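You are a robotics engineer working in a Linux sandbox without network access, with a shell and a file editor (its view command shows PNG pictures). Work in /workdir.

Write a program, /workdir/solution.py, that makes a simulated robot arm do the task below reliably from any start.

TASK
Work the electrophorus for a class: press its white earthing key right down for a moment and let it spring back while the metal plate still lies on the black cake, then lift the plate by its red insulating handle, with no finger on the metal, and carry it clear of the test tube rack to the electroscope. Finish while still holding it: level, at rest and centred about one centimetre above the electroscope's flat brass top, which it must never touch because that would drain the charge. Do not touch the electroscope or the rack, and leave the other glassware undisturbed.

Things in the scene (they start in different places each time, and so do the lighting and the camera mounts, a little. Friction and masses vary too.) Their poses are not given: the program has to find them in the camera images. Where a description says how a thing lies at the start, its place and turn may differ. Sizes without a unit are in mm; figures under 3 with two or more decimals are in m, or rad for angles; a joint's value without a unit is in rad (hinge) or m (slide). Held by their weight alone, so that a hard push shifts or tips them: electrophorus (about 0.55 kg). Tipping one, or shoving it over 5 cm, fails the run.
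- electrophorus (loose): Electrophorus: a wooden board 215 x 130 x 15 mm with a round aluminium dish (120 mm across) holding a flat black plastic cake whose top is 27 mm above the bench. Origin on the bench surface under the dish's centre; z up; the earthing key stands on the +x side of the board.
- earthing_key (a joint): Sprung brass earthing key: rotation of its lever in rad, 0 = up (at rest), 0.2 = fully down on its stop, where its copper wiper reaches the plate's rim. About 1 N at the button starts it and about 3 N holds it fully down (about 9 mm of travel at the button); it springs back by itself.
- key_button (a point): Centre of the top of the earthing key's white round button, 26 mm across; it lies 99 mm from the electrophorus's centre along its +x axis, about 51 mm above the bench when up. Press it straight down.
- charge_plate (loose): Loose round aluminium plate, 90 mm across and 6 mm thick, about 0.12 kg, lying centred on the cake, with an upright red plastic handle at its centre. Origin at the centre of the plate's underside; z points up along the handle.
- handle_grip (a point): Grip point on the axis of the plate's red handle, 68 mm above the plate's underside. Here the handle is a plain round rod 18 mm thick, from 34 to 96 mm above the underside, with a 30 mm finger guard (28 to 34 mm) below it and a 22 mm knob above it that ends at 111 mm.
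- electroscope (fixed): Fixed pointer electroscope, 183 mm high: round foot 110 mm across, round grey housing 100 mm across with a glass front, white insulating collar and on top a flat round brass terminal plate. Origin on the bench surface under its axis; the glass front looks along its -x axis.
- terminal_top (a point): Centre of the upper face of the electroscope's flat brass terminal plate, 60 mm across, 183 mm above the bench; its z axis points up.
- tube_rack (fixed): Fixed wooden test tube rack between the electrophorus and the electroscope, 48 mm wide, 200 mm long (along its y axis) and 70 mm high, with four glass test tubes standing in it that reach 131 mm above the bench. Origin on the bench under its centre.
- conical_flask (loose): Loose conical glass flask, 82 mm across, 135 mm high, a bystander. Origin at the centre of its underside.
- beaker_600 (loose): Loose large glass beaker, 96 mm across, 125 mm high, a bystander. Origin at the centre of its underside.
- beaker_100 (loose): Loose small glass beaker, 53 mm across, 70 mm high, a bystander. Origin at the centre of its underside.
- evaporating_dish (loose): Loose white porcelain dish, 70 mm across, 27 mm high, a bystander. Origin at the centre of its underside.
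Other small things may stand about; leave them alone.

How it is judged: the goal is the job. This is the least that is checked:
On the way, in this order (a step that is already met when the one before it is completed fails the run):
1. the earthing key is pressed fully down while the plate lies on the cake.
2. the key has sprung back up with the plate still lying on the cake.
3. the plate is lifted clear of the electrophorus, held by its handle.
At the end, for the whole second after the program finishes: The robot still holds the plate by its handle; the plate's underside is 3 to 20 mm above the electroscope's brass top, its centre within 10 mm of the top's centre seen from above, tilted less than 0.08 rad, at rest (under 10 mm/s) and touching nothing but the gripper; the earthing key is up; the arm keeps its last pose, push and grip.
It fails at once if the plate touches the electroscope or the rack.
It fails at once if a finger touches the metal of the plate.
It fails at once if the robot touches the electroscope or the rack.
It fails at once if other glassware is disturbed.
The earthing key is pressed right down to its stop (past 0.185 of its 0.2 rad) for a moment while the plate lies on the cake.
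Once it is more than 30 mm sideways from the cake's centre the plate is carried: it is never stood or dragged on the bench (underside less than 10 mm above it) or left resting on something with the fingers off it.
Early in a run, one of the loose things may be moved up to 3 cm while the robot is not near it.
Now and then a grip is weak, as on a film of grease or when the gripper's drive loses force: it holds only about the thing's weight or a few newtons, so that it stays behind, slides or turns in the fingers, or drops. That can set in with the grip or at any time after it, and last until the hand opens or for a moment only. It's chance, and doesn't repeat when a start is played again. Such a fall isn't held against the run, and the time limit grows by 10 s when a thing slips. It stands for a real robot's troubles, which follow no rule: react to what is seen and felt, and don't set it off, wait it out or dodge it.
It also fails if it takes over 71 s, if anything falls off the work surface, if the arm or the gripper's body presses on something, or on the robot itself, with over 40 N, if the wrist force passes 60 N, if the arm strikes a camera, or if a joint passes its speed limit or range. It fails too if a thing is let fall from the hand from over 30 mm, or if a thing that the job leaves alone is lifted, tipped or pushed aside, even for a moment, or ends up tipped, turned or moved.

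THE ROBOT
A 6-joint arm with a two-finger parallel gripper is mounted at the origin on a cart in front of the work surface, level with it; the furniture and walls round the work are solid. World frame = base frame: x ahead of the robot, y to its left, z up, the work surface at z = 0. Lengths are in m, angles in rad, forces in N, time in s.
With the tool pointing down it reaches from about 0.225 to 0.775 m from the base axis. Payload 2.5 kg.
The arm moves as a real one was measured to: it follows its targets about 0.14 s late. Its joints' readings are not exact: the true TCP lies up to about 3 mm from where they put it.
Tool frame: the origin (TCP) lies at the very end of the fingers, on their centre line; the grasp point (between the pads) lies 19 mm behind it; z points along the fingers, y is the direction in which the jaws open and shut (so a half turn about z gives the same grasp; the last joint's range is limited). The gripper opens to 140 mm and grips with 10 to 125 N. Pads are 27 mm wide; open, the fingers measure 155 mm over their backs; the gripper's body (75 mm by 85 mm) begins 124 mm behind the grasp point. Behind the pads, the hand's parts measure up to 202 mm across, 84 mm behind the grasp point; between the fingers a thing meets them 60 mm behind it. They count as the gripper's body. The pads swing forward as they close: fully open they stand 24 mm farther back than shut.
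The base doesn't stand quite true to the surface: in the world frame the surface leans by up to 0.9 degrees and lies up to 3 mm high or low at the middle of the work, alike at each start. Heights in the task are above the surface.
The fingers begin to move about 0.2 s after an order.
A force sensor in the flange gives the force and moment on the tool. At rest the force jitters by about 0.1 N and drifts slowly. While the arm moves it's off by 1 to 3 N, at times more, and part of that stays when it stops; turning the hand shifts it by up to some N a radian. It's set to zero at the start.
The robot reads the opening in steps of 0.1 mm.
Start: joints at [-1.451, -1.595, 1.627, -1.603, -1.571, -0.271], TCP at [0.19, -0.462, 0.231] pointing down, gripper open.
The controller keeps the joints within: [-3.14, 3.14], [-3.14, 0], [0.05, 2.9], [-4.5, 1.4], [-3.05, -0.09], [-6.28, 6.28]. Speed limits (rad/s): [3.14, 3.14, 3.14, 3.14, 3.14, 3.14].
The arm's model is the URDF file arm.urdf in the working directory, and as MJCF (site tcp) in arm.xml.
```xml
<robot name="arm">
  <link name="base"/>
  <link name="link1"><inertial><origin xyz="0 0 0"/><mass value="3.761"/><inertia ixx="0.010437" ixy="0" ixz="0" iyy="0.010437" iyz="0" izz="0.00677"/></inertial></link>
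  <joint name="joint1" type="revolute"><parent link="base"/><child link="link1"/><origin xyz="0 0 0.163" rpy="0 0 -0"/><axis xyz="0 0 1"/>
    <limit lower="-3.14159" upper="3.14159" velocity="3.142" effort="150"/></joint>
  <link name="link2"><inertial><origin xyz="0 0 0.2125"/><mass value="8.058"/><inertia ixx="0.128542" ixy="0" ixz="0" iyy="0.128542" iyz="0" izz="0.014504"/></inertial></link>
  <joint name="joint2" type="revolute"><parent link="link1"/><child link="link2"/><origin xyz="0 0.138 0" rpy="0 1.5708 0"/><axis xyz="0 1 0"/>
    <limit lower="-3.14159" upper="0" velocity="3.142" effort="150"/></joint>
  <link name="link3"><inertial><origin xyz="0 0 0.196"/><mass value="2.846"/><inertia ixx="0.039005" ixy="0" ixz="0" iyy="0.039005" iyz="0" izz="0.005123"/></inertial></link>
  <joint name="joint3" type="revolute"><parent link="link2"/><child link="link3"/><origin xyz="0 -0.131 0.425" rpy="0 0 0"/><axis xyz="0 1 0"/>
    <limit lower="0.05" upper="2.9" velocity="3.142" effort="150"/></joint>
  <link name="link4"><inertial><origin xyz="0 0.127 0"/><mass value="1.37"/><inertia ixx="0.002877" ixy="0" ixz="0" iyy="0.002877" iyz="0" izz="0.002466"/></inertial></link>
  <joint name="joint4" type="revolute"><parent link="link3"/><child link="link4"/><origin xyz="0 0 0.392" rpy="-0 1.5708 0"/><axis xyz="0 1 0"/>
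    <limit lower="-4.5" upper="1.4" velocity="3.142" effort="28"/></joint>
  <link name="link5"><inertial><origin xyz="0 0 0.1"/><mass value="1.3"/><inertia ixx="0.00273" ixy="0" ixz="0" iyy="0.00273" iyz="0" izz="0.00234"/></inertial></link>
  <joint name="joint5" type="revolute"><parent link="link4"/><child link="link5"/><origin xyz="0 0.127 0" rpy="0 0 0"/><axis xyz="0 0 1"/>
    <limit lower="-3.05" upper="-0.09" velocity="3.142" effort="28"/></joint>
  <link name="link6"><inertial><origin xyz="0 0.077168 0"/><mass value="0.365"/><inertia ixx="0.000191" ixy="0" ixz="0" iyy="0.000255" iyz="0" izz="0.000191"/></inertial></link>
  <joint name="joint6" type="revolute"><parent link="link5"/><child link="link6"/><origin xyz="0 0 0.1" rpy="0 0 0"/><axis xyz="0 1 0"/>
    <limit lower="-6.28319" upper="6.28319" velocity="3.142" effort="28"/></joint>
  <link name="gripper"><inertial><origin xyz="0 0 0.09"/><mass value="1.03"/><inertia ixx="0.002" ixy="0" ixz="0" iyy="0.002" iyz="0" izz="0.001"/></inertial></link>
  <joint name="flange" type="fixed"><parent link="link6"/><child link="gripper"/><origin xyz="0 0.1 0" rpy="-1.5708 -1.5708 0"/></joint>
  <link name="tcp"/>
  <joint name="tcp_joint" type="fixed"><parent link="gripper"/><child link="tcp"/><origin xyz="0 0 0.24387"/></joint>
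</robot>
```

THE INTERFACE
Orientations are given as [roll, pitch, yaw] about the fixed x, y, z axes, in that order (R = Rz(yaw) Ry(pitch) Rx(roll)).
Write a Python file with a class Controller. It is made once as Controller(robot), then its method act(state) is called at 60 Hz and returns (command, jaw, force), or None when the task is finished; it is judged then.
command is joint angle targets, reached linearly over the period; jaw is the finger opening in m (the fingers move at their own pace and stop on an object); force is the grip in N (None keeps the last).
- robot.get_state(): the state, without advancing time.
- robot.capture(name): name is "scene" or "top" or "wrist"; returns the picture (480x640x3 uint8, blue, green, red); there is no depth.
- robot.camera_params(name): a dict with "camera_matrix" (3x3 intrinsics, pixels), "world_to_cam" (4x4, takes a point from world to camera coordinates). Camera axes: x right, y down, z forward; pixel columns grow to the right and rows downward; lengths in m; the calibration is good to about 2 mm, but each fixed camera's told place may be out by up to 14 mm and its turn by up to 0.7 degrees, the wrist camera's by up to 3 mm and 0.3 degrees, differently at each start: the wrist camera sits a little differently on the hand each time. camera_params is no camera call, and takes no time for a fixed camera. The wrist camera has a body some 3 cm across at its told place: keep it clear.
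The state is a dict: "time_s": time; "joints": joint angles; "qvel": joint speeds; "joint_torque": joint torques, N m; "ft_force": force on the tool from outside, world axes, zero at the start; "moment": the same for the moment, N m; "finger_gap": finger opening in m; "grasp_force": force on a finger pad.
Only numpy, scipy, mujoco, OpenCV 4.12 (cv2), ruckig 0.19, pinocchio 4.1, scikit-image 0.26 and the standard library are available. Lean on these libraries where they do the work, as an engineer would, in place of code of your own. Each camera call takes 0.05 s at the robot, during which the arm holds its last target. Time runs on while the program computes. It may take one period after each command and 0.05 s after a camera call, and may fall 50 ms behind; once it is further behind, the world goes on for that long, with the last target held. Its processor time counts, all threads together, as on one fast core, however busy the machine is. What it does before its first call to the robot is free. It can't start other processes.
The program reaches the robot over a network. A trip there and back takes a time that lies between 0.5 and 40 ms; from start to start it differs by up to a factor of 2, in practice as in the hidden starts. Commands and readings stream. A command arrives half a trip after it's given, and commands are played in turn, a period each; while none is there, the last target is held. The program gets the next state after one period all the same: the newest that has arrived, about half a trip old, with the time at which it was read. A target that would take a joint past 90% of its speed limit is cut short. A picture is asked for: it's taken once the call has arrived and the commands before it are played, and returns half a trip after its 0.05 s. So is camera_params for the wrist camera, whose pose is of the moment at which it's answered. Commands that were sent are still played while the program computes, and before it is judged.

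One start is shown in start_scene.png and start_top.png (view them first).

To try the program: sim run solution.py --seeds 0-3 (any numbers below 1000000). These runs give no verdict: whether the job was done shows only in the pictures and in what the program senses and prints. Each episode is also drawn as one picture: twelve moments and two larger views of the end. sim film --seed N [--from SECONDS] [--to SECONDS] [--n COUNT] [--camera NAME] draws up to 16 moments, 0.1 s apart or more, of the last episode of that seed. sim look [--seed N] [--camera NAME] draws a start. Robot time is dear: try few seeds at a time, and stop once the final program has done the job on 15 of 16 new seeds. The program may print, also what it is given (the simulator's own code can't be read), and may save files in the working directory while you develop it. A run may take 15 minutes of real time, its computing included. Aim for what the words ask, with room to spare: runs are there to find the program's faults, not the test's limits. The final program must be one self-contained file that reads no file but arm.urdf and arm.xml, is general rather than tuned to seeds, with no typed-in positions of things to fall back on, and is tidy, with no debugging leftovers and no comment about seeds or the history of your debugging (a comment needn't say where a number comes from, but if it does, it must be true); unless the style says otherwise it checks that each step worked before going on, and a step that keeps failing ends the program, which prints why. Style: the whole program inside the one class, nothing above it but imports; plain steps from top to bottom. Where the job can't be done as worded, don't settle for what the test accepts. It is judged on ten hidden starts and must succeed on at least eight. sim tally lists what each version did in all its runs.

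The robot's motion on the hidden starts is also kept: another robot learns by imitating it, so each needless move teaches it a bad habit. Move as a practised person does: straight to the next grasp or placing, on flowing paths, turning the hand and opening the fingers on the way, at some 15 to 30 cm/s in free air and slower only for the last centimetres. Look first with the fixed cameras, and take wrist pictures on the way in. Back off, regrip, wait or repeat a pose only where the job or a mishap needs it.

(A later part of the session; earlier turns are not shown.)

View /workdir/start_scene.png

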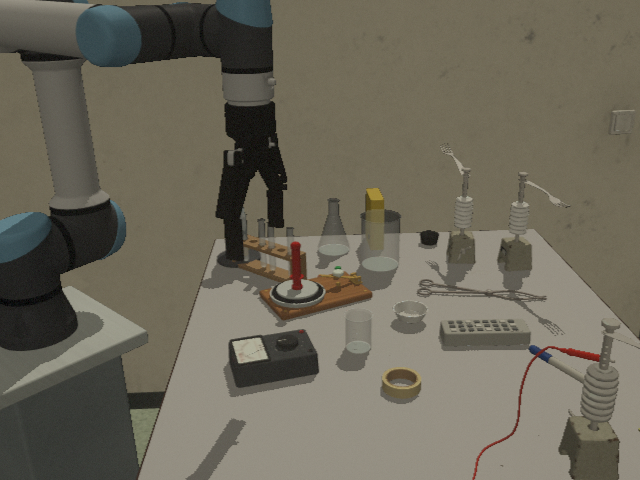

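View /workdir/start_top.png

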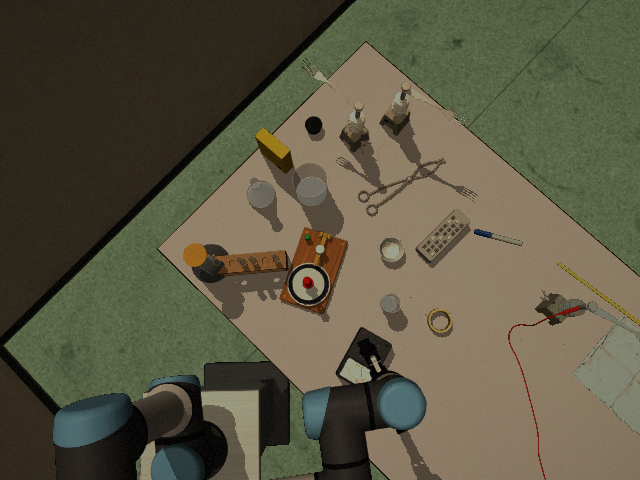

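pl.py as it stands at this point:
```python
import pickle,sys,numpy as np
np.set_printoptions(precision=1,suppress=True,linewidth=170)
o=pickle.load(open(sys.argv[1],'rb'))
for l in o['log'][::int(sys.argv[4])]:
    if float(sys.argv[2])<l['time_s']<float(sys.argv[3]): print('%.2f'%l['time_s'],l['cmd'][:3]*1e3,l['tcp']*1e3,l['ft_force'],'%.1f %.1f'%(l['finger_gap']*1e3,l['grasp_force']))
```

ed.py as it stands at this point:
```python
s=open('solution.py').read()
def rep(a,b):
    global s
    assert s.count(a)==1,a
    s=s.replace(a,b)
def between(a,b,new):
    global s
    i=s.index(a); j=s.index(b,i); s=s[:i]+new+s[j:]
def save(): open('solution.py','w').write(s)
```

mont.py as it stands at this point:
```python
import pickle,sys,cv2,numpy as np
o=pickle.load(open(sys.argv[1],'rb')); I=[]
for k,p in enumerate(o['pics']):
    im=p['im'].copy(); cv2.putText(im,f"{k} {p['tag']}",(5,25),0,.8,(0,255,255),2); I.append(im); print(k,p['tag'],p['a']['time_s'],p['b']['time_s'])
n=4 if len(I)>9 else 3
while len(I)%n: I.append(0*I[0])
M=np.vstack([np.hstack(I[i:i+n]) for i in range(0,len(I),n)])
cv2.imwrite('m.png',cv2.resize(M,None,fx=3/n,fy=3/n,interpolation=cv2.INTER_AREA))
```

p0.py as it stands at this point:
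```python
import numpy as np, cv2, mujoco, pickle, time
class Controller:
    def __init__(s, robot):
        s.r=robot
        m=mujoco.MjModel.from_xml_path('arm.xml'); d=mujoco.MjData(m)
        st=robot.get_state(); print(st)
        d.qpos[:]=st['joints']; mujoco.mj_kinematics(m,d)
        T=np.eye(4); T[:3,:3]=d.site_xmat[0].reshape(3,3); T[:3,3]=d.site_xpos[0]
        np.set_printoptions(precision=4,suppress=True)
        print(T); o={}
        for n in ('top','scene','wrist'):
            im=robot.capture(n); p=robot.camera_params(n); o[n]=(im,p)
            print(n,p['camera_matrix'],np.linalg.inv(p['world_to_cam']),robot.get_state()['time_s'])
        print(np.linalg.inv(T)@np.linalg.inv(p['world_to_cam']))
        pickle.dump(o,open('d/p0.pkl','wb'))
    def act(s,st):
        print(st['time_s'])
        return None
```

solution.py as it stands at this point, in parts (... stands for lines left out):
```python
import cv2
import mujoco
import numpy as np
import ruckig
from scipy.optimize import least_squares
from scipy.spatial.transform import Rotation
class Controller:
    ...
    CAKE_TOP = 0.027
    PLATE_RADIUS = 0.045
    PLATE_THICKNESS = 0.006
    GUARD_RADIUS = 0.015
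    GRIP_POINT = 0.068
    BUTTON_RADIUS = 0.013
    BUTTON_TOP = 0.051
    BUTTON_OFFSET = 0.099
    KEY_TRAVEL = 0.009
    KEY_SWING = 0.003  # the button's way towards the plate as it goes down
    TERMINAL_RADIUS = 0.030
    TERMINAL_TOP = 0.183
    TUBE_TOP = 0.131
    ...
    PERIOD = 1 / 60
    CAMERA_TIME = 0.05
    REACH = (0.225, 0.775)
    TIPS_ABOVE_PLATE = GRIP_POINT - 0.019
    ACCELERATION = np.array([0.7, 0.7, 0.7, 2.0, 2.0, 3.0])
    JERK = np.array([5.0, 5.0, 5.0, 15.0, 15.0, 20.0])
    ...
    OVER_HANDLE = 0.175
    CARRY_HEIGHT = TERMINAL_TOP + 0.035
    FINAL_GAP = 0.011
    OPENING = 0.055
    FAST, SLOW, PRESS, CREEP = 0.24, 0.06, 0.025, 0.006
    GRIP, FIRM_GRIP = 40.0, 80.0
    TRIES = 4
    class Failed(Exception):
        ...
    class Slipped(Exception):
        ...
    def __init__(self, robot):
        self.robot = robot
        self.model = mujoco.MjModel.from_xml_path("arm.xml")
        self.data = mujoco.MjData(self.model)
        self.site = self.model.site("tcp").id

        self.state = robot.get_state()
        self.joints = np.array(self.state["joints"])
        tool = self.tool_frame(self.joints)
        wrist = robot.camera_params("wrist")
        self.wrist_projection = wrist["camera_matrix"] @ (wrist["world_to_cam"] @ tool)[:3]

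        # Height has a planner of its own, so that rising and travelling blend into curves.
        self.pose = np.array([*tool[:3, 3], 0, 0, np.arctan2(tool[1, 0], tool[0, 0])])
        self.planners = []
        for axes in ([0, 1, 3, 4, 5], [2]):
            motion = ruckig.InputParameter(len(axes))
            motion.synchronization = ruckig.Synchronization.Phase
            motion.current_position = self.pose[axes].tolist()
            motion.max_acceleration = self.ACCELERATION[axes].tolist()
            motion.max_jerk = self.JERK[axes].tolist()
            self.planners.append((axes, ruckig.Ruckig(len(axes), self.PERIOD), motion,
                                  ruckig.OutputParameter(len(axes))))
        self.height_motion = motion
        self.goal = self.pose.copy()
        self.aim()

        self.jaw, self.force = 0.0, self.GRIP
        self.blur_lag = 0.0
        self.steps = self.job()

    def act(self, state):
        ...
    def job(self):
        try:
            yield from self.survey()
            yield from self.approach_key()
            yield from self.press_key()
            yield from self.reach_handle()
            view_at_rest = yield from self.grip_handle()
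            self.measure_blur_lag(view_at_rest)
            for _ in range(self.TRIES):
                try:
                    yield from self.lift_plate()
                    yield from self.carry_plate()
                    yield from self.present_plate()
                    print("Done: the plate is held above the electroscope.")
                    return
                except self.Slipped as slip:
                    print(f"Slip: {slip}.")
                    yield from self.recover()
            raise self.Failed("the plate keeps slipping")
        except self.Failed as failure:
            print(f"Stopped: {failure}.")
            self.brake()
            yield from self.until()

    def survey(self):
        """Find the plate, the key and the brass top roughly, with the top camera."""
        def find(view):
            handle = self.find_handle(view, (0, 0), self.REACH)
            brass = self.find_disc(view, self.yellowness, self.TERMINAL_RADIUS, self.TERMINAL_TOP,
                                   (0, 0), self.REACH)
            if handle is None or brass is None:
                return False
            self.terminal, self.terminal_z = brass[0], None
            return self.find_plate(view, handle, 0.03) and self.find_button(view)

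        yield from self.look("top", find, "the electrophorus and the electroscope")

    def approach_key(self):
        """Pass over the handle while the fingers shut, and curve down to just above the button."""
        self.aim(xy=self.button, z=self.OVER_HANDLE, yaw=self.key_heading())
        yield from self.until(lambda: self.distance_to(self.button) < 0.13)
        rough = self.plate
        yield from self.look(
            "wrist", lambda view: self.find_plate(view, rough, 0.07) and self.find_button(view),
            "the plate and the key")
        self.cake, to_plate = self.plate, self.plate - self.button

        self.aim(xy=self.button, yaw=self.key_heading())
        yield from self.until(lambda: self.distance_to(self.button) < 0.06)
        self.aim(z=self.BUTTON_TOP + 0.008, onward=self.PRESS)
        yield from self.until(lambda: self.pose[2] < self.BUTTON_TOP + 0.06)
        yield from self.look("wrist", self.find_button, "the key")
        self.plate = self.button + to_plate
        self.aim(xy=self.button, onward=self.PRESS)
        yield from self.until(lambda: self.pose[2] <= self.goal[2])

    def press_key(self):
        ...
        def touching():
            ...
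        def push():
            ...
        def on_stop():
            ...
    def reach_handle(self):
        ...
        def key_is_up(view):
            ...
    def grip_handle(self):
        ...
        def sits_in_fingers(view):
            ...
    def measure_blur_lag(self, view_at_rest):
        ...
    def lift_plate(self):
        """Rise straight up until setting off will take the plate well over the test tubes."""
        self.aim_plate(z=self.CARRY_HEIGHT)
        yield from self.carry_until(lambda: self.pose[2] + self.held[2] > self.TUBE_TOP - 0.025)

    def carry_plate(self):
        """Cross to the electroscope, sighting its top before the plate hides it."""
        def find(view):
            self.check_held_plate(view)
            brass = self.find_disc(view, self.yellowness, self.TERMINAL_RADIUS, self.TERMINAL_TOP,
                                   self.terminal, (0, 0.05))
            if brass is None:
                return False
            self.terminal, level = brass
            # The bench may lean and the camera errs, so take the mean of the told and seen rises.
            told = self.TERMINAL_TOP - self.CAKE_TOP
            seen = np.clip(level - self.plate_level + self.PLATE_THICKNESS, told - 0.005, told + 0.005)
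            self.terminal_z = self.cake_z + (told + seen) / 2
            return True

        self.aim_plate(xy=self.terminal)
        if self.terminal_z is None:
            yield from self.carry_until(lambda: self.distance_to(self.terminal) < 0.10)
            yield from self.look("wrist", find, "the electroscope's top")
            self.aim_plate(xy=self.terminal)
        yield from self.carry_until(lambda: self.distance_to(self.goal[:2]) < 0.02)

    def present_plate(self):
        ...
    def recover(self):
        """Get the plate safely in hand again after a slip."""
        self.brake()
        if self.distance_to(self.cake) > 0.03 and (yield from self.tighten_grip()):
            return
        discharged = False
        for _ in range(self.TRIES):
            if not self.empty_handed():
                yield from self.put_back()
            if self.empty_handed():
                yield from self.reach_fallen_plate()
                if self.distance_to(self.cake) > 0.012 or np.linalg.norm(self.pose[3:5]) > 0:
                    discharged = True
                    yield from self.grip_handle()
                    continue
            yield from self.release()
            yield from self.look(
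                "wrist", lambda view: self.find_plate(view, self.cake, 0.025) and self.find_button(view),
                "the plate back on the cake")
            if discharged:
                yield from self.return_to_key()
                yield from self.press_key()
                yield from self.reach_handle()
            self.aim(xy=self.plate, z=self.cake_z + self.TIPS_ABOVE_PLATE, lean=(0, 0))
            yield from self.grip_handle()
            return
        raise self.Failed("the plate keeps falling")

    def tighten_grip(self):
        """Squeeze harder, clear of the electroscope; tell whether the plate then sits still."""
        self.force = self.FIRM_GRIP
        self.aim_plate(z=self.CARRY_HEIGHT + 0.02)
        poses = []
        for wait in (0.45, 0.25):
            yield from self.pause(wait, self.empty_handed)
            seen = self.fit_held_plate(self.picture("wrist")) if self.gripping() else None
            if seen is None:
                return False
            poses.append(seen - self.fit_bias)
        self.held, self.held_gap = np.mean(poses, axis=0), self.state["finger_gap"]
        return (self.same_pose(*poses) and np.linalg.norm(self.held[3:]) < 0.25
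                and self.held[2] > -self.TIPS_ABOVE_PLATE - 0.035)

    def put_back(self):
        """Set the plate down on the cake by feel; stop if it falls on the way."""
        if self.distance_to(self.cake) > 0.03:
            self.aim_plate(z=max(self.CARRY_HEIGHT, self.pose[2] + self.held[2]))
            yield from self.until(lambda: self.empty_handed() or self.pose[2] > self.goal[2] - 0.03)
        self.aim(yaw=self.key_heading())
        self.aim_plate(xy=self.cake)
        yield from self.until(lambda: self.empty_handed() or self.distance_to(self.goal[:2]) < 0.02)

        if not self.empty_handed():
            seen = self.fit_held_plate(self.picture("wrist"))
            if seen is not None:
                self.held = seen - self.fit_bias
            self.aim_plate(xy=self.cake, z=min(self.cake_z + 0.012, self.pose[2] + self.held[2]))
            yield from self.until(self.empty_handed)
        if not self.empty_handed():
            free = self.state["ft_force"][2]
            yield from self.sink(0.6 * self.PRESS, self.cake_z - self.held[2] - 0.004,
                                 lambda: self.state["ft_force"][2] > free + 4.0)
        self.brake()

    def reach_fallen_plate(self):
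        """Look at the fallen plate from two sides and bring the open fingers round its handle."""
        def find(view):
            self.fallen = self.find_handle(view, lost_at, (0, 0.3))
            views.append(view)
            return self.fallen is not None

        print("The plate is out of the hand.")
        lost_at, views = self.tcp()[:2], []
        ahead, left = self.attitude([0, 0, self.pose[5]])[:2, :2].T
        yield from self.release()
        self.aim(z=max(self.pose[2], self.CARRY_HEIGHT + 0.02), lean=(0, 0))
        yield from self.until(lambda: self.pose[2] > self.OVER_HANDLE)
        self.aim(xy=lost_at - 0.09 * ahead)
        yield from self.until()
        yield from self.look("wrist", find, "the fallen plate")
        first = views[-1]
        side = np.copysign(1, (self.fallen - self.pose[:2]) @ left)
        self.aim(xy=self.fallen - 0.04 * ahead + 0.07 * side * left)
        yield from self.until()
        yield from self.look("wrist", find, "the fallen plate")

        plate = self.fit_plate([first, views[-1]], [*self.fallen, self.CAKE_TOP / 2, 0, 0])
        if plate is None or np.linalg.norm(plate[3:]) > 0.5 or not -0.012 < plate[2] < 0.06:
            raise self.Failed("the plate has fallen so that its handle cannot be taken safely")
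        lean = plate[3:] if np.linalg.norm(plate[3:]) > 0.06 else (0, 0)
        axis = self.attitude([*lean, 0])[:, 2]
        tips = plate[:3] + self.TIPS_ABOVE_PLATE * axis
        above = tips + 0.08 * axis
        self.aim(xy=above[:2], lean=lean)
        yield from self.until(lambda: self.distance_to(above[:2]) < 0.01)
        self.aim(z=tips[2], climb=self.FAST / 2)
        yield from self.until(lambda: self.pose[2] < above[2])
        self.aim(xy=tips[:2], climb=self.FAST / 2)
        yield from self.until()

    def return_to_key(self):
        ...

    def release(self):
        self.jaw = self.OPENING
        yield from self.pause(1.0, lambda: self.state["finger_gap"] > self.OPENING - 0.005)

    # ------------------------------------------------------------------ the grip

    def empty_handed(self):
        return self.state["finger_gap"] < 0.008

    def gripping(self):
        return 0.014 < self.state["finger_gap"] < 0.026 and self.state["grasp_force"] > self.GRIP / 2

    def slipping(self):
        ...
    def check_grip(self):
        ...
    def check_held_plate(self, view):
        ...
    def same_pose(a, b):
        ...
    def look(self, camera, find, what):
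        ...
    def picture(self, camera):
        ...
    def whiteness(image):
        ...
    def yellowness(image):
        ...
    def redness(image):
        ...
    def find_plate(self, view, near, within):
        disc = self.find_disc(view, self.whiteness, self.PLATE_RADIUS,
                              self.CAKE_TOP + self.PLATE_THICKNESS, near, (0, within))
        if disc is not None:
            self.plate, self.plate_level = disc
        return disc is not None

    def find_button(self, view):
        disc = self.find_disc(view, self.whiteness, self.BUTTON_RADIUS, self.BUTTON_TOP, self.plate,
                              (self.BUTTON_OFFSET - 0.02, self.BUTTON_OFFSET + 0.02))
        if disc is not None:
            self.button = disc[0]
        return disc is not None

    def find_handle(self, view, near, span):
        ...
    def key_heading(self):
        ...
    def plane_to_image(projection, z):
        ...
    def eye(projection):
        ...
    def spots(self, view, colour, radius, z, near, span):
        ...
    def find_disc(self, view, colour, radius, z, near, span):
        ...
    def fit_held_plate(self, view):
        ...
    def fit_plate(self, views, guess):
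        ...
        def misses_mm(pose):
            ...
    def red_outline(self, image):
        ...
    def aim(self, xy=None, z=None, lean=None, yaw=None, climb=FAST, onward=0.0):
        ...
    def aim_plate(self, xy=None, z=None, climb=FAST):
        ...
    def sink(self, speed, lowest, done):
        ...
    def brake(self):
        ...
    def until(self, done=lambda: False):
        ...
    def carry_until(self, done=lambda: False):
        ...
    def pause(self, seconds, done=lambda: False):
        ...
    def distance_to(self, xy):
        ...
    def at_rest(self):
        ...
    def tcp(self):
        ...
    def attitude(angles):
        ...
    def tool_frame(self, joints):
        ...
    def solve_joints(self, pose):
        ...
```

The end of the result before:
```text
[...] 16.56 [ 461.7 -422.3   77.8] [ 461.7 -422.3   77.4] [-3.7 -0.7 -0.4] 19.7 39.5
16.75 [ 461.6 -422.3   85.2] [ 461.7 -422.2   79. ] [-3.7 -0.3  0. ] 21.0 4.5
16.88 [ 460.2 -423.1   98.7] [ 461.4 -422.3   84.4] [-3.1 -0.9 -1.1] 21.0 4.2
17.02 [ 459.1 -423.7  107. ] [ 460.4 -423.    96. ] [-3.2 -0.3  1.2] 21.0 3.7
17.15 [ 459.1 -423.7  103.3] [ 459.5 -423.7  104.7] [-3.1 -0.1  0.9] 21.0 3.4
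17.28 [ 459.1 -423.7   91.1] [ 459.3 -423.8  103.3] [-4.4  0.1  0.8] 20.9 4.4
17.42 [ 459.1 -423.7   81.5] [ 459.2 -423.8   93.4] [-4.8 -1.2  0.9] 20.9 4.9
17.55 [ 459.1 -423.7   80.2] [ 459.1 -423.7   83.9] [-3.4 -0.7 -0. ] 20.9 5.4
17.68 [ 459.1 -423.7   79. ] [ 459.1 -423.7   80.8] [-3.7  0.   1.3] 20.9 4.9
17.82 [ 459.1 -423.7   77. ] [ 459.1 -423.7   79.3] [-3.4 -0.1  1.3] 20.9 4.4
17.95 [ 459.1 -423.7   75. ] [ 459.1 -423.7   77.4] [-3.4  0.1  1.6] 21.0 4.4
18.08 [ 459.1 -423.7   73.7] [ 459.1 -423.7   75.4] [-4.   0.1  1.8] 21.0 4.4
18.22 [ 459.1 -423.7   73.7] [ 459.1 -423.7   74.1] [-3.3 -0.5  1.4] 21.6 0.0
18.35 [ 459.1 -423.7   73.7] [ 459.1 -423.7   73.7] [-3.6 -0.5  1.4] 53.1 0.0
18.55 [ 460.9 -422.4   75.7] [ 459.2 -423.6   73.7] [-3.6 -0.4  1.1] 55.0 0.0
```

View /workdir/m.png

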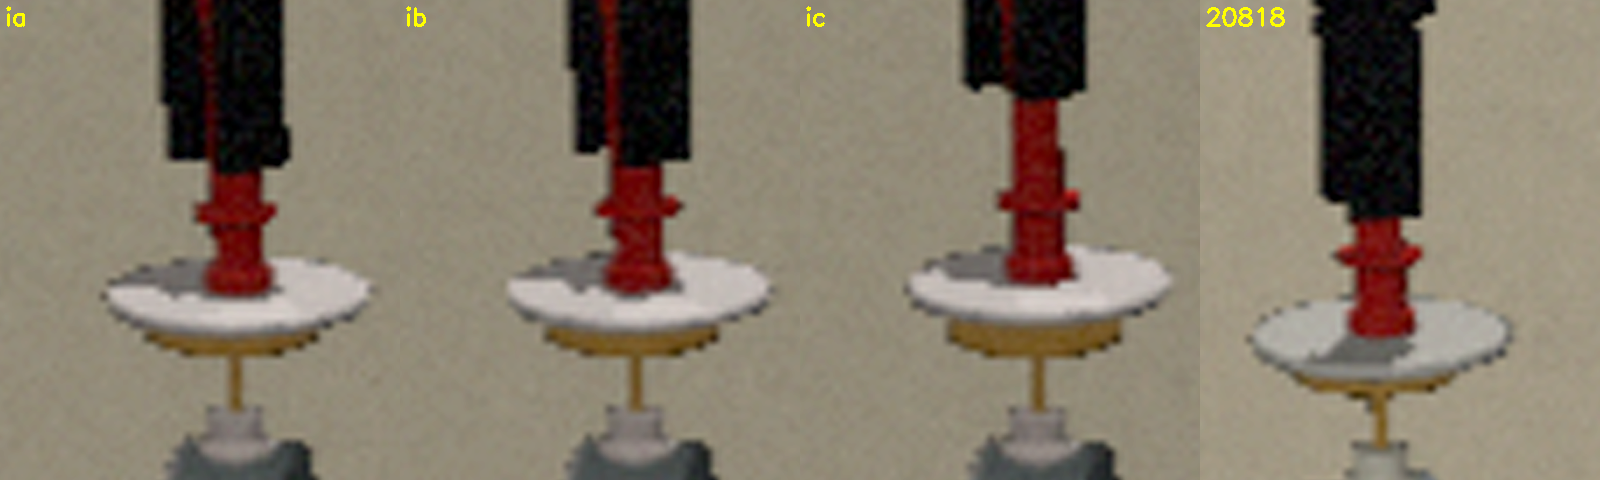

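```bash
cd /workdir; python3 pl.py d/ic.pkl 6.9 8 6; python3 - <<'E'
from ed import *
rep("            self.measure_blur_lag(view_at_rest)\n","            self.measure_blur_lag(view_at_rest)\n            self.cake = (self.tcp() + self.attitude(self.pose[3:]) @ self.held[:3])[:2]\n")
rep("        self.cake, to_plate = self.plate, self.plate - self.button\n","        to_plate = self.plate - self.button\n")
rep('''self.look("wrist", self.find_button, "the key")''','''self.look("wrist", lambda view: self.find_button(view, 0.035), "the key")''')
rep("def find_button(self, view):","def find_button(self, view, within=0.02):")
rep("(self.BUTTON_OFFSET - 0.02, self.BUTTON_OFFSET + 0.02)","(self.BUTTON_OFFSET - within, self.BUTTON_OFFSET + within)")
rep('''        self.blur_lag = 0.0
''','''        self.plate = self.button = self.terminal = None  # centres, seen from above
        self.cake = None                                 # where the plate was picked up
        self.cake_z = self.terminal_z = None             # heights of their tops
        self.plate_level = None                          # the plate's height by its apparent size
        self.held = self.held_gap = self.fit_bias = None  # how the plate sits in the fingers
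        self.picture_velocity = self.reach_velocity = None
        self.blur_lag = 0.0
''')
between("        discharged = False","    def tighten_grip",'''
        def on_cake(view):
            return self.find_plate(view, self.cake, 0.012)

        discharged = False
        for _ in range(self.TRIES):
            if not self.empty_handed():
                yield from self.put_back()
            dropped = self.empty_handed()
            yield from self.release()
            if not dropped or (self.distance_to(self.cake) < 0.03 and on_cake(self.picture("wrist"))):
                break
            yield from self.reach_fallen_plate()
            if on_cake(self.picture("wrist")):
                break
            discharged = True
            yield from self.grip_handle()
        else:
            raise self.Failed("the plate keeps falling")

        yield from self.look("wrist", lambda view: on_cake(view) and self.find_button(view),
                             "the plate back on the cake")
        if discharged:
            yield from self.return_to_key()
            yield from self.press_key()
            yield from self.reach_handle()
        self.aim(xy=self.plate, z=self.cake_z + self.TIPS_ABOVE_PLATE, lean=(0, 0))
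        yield from self.grip_handle()

''')
rep('"""Get the plate safely in hand again after a slip."""','"""Get the plate safely in hand again; one that fell off the cake is earthed anew."""')
rep('''        if self.distance_to(self.cake) > 0.03:
            self.aim_plate(z=max(self.CARRY_HEIGHT, self.pose[2] + self.held[2]))
            yield from self.until(lambda: self.empty_handed() or self.pose[2] > self.goal[2] - 0.03)
        self.aim(yaw=self.key_heading())
''','''        away = np.linalg.norm(self.held_position()[:2] - self.cake)
        if away > 0.005:
            clear = self.CARRY_HEIGHT if away > 0.03 else self.cake_z + 0.04
            self.aim_plate(z=max(clear, self.held_position()[2]))
            yield from self.until(lambda: self.empty_handed() or self.pose[2] > self.goal[2] - 0.02)
''')
rep("self.cake = (self.tcp() + self.attitude(self.pose[3:]) @ self.held[:3])[:2]","self.cake = self.held_position()[:2]")
rep("lambda: self.pose[2] + self.held[2] > self.TUBE_TOP","lambda: self.held_position()[2] > self.TUBE_TOP")
rep("0.012, self.pose[2] + self.held[2]))","0.012, self.held_position()[2]))")
rep('''    def empty_handed(self):''','''    def held_position(self):
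        return self.pose[:3] + self.attitude(self.pose[3:]) @ self.held[:3]

    def empty_handed(self):''')
between("        def find(view):\n            self.fallen","        ahead, left",'''        def handle_in(view):
            return self.find_handle(view, lost_at, (0, 0.3))

        def look_from(xy):
            self.aim(xy=xy)
            yield from self.until()
            return (yield from self.look("wrist", lambda view: handle_in(view) is not None,
                                         "the fallen plate"))

        print("The plate has fallen.")
        lost_at = self.tcp()[:2]
''')
between("        self.aim(xy=lost_at","        if plate is None or",'''        first = yield from look_from(lost_at - 0.09 * ahead)
        handle = handle_in(first)
        side = np.copysign(1, (handle - self.pose[:2]) @ left)
        second = yield from look_from(handle - 0.04 * ahead + 0.07 * side * left)

        plate = self.fit_plate([first, second], [*handle_in(second), self.CAKE_TOP / 2, 0, 0])
''')
rep("self.sink(0.6 * self.PRESS,","self.sink(2 * self.CREEP,")
save()
E
cat >> inj.txt <<'E'
    def act(s,st):
        if JAW==0 and s.t0 is not None and not s.over: st=dict(st,grasp_force=5.)
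        return s.act0(st)
E
mk(){ (cat solution.py; sed 's/def act(s,st)/def act0(s,st)/' wrap.txt; cat inj.txt; echo "WHEN=lambda s:$2; DUR=$3; JAW=$4" | tr ';' '\n' | sed 's/^ //') > $1; }
mk ia.py 's.distance_to(s.terminal)<.06' 99 0; mk ib.py 's.cake is not None and s.pose[2]>.095' .25 .03; mk ic.py 's.cake is not None and s.distance_to(s.cake)>.003' .25 .03
sim run ia.py --seeds 4; cp d/69378.pkl d/ia.pkl; sim run ib.py --seeds 5; cp d/66422.pkl d/ib.pkl; sim run ic.py --seeds 15;  cp d/92699.pkl d/ic.pkl
```

```text
6.98 [ 497.2 -267.2  267. ] [ 486.4 -304.   266.7] [-5.   0.6 -0.6] 19.7 38.8
7.08 [ 504.  -244.5  267.2] [ 493.4 -281.1  266.9] [-3.6  0.6  0.9] 22.4 0.0
7.18 [ 508.3 -225.1  270.7] [ 500.1 -258.2  267. ] [-2.4 -1.2 -1.9] 17.7 77.9
7.28 [ 511.8 -212.4  278.2] [ 505.5 -237.2  269. ] [-4.3 -0.9 -1.1] 17.7 77.9
7.38 [ 515.  -206.7  284.8] [ 509.6 -221.   274.3] [-3.1 -0.8 -0.8] 17.7 77.6
7.48 [ 515.9 -205.8  287. ] [ 514.5 -208.5  283.8] [-3.2  0.3 -0.3] 19.1 37.1
7.64 [ 515.9 -205.8  287. ] [ 515.5 -206.5  286.1] [-3.7 -0.6 -1. ] 19.3 36.5
7.74 [ 515.9 -205.8  287. ] [ 515.8 -205.9  286.7] [-4.2 -0.7 -0.9] 19.3 36.5
7.91 [ 515.9 -205.6  287.2] [ 515.8 -205.8  286.9] [-3.8 -0.6 -0.9] 19.3 36.5
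seed 4: ran (17.42 s, 0.06 s of it while the program computed)
  peaks (forces smoothed over 0.04 s; joint_speed as a share of its limit): {'wrist_N': 22.62, 'joint_speed': 0.19}
  printed:
    log 69378
    0.07 disc 0.03 [531.9 -12.7 150.7]
    0.07 disc 0.045 [ 431.3 -320.2   -3.6]
    0.07 disc 0.013 [ 521.7 -355.3  -56.7]
    1.35 disc 0.045 [ 443.4 -327.    27.2]
    1.35 disc 0.013 [ 534.4 -361.1   39.5]
    2.27 disc 0.013 [ 536.4 -361.9   38. ]
    4.83 disc 0.045 [ 444.4 -327.8   26.8]
    4.83 disc 0.013 [ 535.6 -361.8   36.5]
    5.38 fit [ -1.5  -0.5 -51.2  11.1  -4.6] 19.7
    5.38 disc 0.013 [ 536.2 -362.1   37.6]
    7.21 fit [ -1.8  -0.8 -53.3   8.8  -9. ] 19.7
    7.21 disc 0.03 [540.3 -14.3 178.5]
    INJECT 7.375
    Slip: the fingers felt the grip give.
    9.44 fit [ -1.8  -0.6 -53.   11.8  -5.9] 19.7
    12.48 disc 0.045 [ 446.  -328.9   26.8]
    12.48 disc 0.013 [ 536.2 -362.1   37.5]
    13.05 fit [ -2.5  -0.7 -53.5  10.7 -11. ] 19.7
    16.06 fit [ -2.3  -0.7 -52.3   9.1  -9.1] 19.7
    Done: the plate is held above the electroscope.
    cake_z 0.027521631820833493 term_z 0.1843556406150724 [542.7 -14.5 244.3]
seed 4 drawn, picture: /workdir/pics/film_27_4.png
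1 run
seed 5: ran (12.5 s, 0.05 s of it while the program computed)
  peaks (forces smoothed over 0.04 s; joint_speed as a share of its limit): {'wrist_N': 15.01, 'joint_speed': 0.19}
  printed:
    log 66422
    0.07 disc 0.03 [552.3 -90.6 151.9]
    0.07 disc 0.045 [ 460.5 -369.6   -9. ]
    0.07 disc 0.013 [ 555.6 -390.3  -60.8]
    1.43 disc 0.045 [ 463.4 -374.1   27.6]
    1.43 disc 0.013 [ 558.7 -394.8   41.6]
    2.30 disc 0.013 [ 561.5 -393.3   41.8]
    4.89 disc 0.045 [ 467.2 -373.2   28.2]
    4.89 disc 0.013 [ 562.6 -393.8   41.8]
    5.41 fit [ -2.5  -1.2 -50.8  11.8  -3.4] 19.7
    5.41 disc 0.013 [ 562.2 -393.8   42.1]
    INJECT 5.6917
    Slip: the fingers felt the grip give.
    5.97 fit [ -4.3  -1.8 -61.6  13.5 -35.9] 29.7
    6.79 disc 0.045 [ 467.2 -368.9   26.8]
    6.85 disc 0.045 [ 467.2 -368.9   26.8]
    6.85 disc 0.013 [ 562.8 -394.2   39.6]
    8.18 fit [ -2.6  -1.3 -52.4  12.3  -8.9] 19.7
    9.87 fit [ -2.2  -0.8 -50.8  15.4  -4.7] 19.7
    9.87 disc 0.03 [554.9 -89.  178.5]
    11.14 fit [ -2.6  -1.1 -52.7  13.5 -10.9] 19.7
    Done: the plate is held above the electroscope.
    cake_z 0.02750485493947615 term_z 0.18432571514107185 [557.7 -88.3 244.3]
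seed 5 drawn, picture: /workdir/pics/film_28_5.png
1 run
seed 15: ran (11.27 s, 0.12 s of it while the program computed)
  peaks (forces smoothed over 0.04 s; joint_speed as a share of its limit): {'wrist_N': 13.39, 'joint_speed': 0.29}
  printed:
    log 92699
    0.07 disc 0.03 [554.5 -77.5 167.7]
    0.07 disc 0.045 [ 450.9 -418.1   -0.6]
    0.07 disc 0.013 [ 548.1 -426.2  -75.9]
    1.39 disc 0.045 [ 456.3 -422.4   34.1]
    1.39 disc 0.013 [ 553.7 -430.1   52. ]
    2.28 disc 0.013 [ 549.8 -432.3   37.3]
    4.88 disc 0.045 [ 449.7 -424.    33.3]
    4.88 disc 0.013 [ 547.5 -433.    42.4]
    5.50 fit [  0.1   1.  -56.7   3.3 -28.1] 19.7
    5.50 disc 0.013 [ 550.  -433.2   41.6]
    INJECT 6.2333
    Slip: the fingers felt the grip give.
    The plate has fallen.
    9.81 fit None 55.0
    Stopped: the plate has fallen so that its handle cannot be taken safely.
    cake_z 0.027200656674674157 term_z None [ 465.2 -554.5  286.8]
seed 15 drawn, picture: /workdir/pics/film_29_15.png
1 run
```

```bash
cd /workdir; python3 mont.py d/ic.pkl >/dev/null; python3 pl.py d/ic.pkl 6.2 10 10;echo; python3 pl.py d/ia.pkl 7.3 16 12
```

View /workdir/m.png

```text
6.22 [ 450.5 -421.2  194.3] [ 449.9 -424.1  155.7] [-3.3 -0.3  0.4] 19.7 38.8
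6.38 [ 456.3 -402.1  233.3] [ 451.3 -419.5  195.6] [-5.3 -2.7 -1. ] 19.7 38.8
6.55 [ 466.1 -366.7  260.8] [ 457.6 -399.4  233.4] [-4.9 -0.6  0.2] 30.0 0.0
6.72 [ 473.7 -333.4  280.8] [ 466.5 -365.3  260.9] [-3.6 -1.4  1.3] 29.0 0.0
6.88 [ 480.9 -317.9  287. ] [ 474.3 -334.4  280.1] [-4.   0.7  1.5] 0.0 0.0
7.05 [ 482.3 -316.5  287. ] [ 480.5 -319.6  286.4] [-3.9  0.   0.8] 4.1 0.0
7.22 [ 482.3 -316.5  287. ] [ 482.1 -316.8  286.9] [-3.6 -1.1  0.3] 45.3 0.0
7.38 [ 479.4 -316.2  287. ] [ 482.2 -316.5  287. ] [-3.5 -1.2  0.4] 55.0 0.0
7.55 [ 460.4 -314.8  287. ] [ 477.4 -316.1  286.9] [-3.  -0.4  1.7] 55.0 0.0
7.72 [ 427.5 -312.2  287. ] [ 457.4 -314.7  286.9] [-2.7 -1.2  0.2] 55.0 0.0
7.88 [ 400.9 -310.2  287. ] [ 426.3 -312.4  287.2] [-2.3 -1.8  0.1] 55.0 0.0
8.05 [ 392.6 -309.6  287. ] [ 402.2 -310.4  287.3] [-4.6  0.   1.5] 55.0 0.0
8.28 [ 392.7 -310.4  287. ] [ 393.  -309.6  287.1] [-3.5 -0.5  1. ] 55.0 0.0
8.44 [ 396.6 -323.7  287. ] [ 393.2 -311.7  287. ] [-3.6  0.1  0.2] 55.0 0.0
8.61 [ 406.1 -355.4  287. ] [ 397.6 -326.6  287.3] [-4.9  1.9  0.6] 55.0 0.0
8.78 [ 417.5 -393.7  287. ] [ 407.  -357.7  287.4] [-3.5 -0.8  0.3] 55.0 0.0
8.94 [ 428.9 -432.   287. ] [ 418.1 -395.2  287.4] [-4.7  0.2  0.4] 55.0 0.0
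9.11 [ 440.2 -470.4  287. ] [ 429.5 -433.5  287.5] [-2.1  0.2  0.1] 55.0 0.0
9.28 [ 451.6 -508.7  287. ] [ 440.9 -471.9  287.4] [-3.9  0.4  0.6] 55.0 0.0
9.44 [ 461.1 -540.5  287. ] [ 452.2 -509.9  287.5] [-3.6 -0.  -1.6] 55.0 0.0
9.61 [ 465.1 -554.   287. ] [ 460.9 -539.7  287.1] [-4.8 -1.6 -0.7] 55.0 0.0

7.46 [523.5 -49.6 267.5] [513.8 -84.1 266.9] [ 3.6 -1.9 -0.7] 19.7 5.0
7.66 [530.5 -20.6 279.5] [524.7 -43.  269.5] [ 4.6  0.1 -1.6] 19.7 5.0
7.86 [533.6 -16.1 287. ] [531.6 -20.2 281.8] [ 4.8 -0.9 -0.7] 19.7 5.0
8.06 [526.1 -27.1 286.9] [532.3 -17.6 286.4] [ 4.9 -1.2 -1.8] 19.7 5.0
8.26 [515.  -64.1 286.9] [523.7 -34.5 286.7] [ 4.8  0.1 -0.6] 19.7 5.0
8.46 [ 503.9 -110.3  286.9] [513.  -73.9 286.8] [ 2.2 -0.3 -1.2] 19.7 5.0
8.66 [ 492.8 -156.4  286.9] [ 502.  -119.5  286.8] [ 5.1 -2.2 -1.1] 19.7 5.0
8.86 [ 481.7 -202.6  286.9] [ 490.9 -165.6  286.8] [ 3.4 -1.1 -1.4] 19.7 5.0
9.06 [ 470.6 -248.7  286.9] [ 479.8 -211.7  286.8] [ 3.7 -1.3 -0.1] 19.7 5.0
9.26 [ 459.5 -294.2  286.9] [ 468.7 -257.8  286.7] [ 4.9 -2.6 -1.5] 19.7 5.0
9.53 [ 448.9 -323.2  286. ] [ 455.3 -307.7  286.6] [ 4.8 -1.9 -1.2] 19.7 5.0
9.72 [ 444.8 -327.8  267.8] [ 447.6 -324.2  282.9] [ 3.5 -2.1  0.1] 19.7 5.0
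9.93 [ 444.8 -327.8  224.8] [ 445.2 -327.8  258.8] [ 4.3 -2.8  0.3] 19.7 5.0
10.12 [ 444.8 -327.8  176.8] [ 445.  -328.1  214.9] [ 3.8 -1.  -0.4] 19.7 5.0
10.32 [ 444.8 -327.8  129.3] [ 445.  -328.1  167. ] [ 3.5 -2.  -2.9] 19.7 5.0
10.53 [ 444.8 -327.8   96.9] [ 444.9 -327.9  121.8] [ 2.8 -2.  -3.7] 19.7 5.0
10.72 [ 444.8 -327.8   90.3] [ 444.6 -327.5   95.6] [ 3.  -2.6 -3.1] 19.7 5.0
10.93 [ 444.8 -327.8   88.6] [ 444.7 -327.7   90.3] [ 3.8 -1.7 -1.2] 19.7 5.0
11.12 [ 444.8 -327.8   86.2] [ 444.7 -327.7   88. ] [ 3.7 -1.9 -0.6] 19.7 5.0
11.32 [ 444.8 -327.8   83.8] [ 444.7 -327.7   85.6] [ 3.4 -1.8 -1.3] 19.7 5.0
11.53 [ 444.8 -327.8   81.4] [ 444.7 -327.7   83.2] [ 3.8 -1.8 -1.5] 19.7 5.0
11.72 [ 444.8 -327.8   79. ] [ 444.7 -327.7   80.8] [ 4.3 -1.6 -1.2] 19.7 5.0
11.93 [ 444.8 -327.8   76.6] [ 444.7 -327.7   78.4] [ 3.8 -2.2 -0.3] 19.7 5.0
12.12 [ 444.8 -327.8   74.5] [ 445.  -328.    76.5] [ 2.1  0.1 12.1] 18.9 77.5
12.32 [ 444.8 -327.8   74.5] [ 445.2 -328.2   75.7] [ 3.9 -1.1  0.9] 26.8 0.0
12.58 [ 445.6 -328.6   75.5] [ 444.8 -327.8   74.5] [ 4.  -1.6  0.5] 55.0 0.0
12.78 [ 446.  -328.9   76.5] [ 445.8 -328.7   76. ] [ 4.1 -2.1  0.5] 54.1 0.0
12.98 [ 446.  -328.9   76.5] [ 446.  -329.    76.5] [ 3.9 -1.9  0.4] 19.7 38.8
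13.25 [ 446.  -328.9   84.6] [ 445.9 -328.8   77.1] [ 3.8 -1.6 -1.8] 19.7 38.9
13.45 [ 446.  -328.9  118.8] [ 445.8 -328.7   91. ] [ 4.6 -1.7 -2.3] 19.7 38.9
13.65 [ 446.  -328.9  166.6] [ 446.1 -329.   128.8] [ 2.8 -1.6 -2.9] 19.7 38.9
13.85 [ 449.1 -319.   214.6] [ 446.6 -328.1  175.9] [ 3.9 -3.4 -2. ] 19.7 38.9
14.05 [ 460.1 -283.2  253.8] [ 451.6 -312.3  223.1] [ 3.3 -1.8 -1.3] 19.7 38.9
14.25 [ 474.2 -237.3  266.8] [ 463.6 -273.7  256.5] [ 4.2 -3.5 -1.4] 19.7 38.9
14.45 [ 488.3 -191.4  267. ] [ 477.4 -228.3  266.1] [ 4.3 -4.8  0.6] 19.7 38.9
14.65 [ 502.5 -145.6  267. ] [ 491.5 -182.4  266.9] [ 4.  -2.  -1.1] 19.7 38.9
14.85 [516.6 -99.7 267. ] [ 505.6 -136.5  266.9] [ 4.3 -3.7 -1.7] 19.7 38.9
15.05 [530.7 -54.  267. ] [519.7 -90.7 266.9] [ 3.6 -2.6 -1.7] 19.7 38.9
15.25 [540.3 -21.5 266.5] [533.1 -46.9 266.9] [ 4.8 -2.8 -0.5] 19.7 38.9
15.45 [542.8 -14.5 256.6] [540.7 -20.3 264.4] [ 3.8 -1.   0.1] 19.7 38.9
15.65 [542.8 -14.5 245.6] [542.6 -14.9 253.9] [ 3.9 -1.8 -1. ] 19.7 38.9
15.85 [542.8 -14.5 244.4] [542.7 -14.5 245.5] [ 3.4 -2.3 -0.8] 19.7 38.9
```

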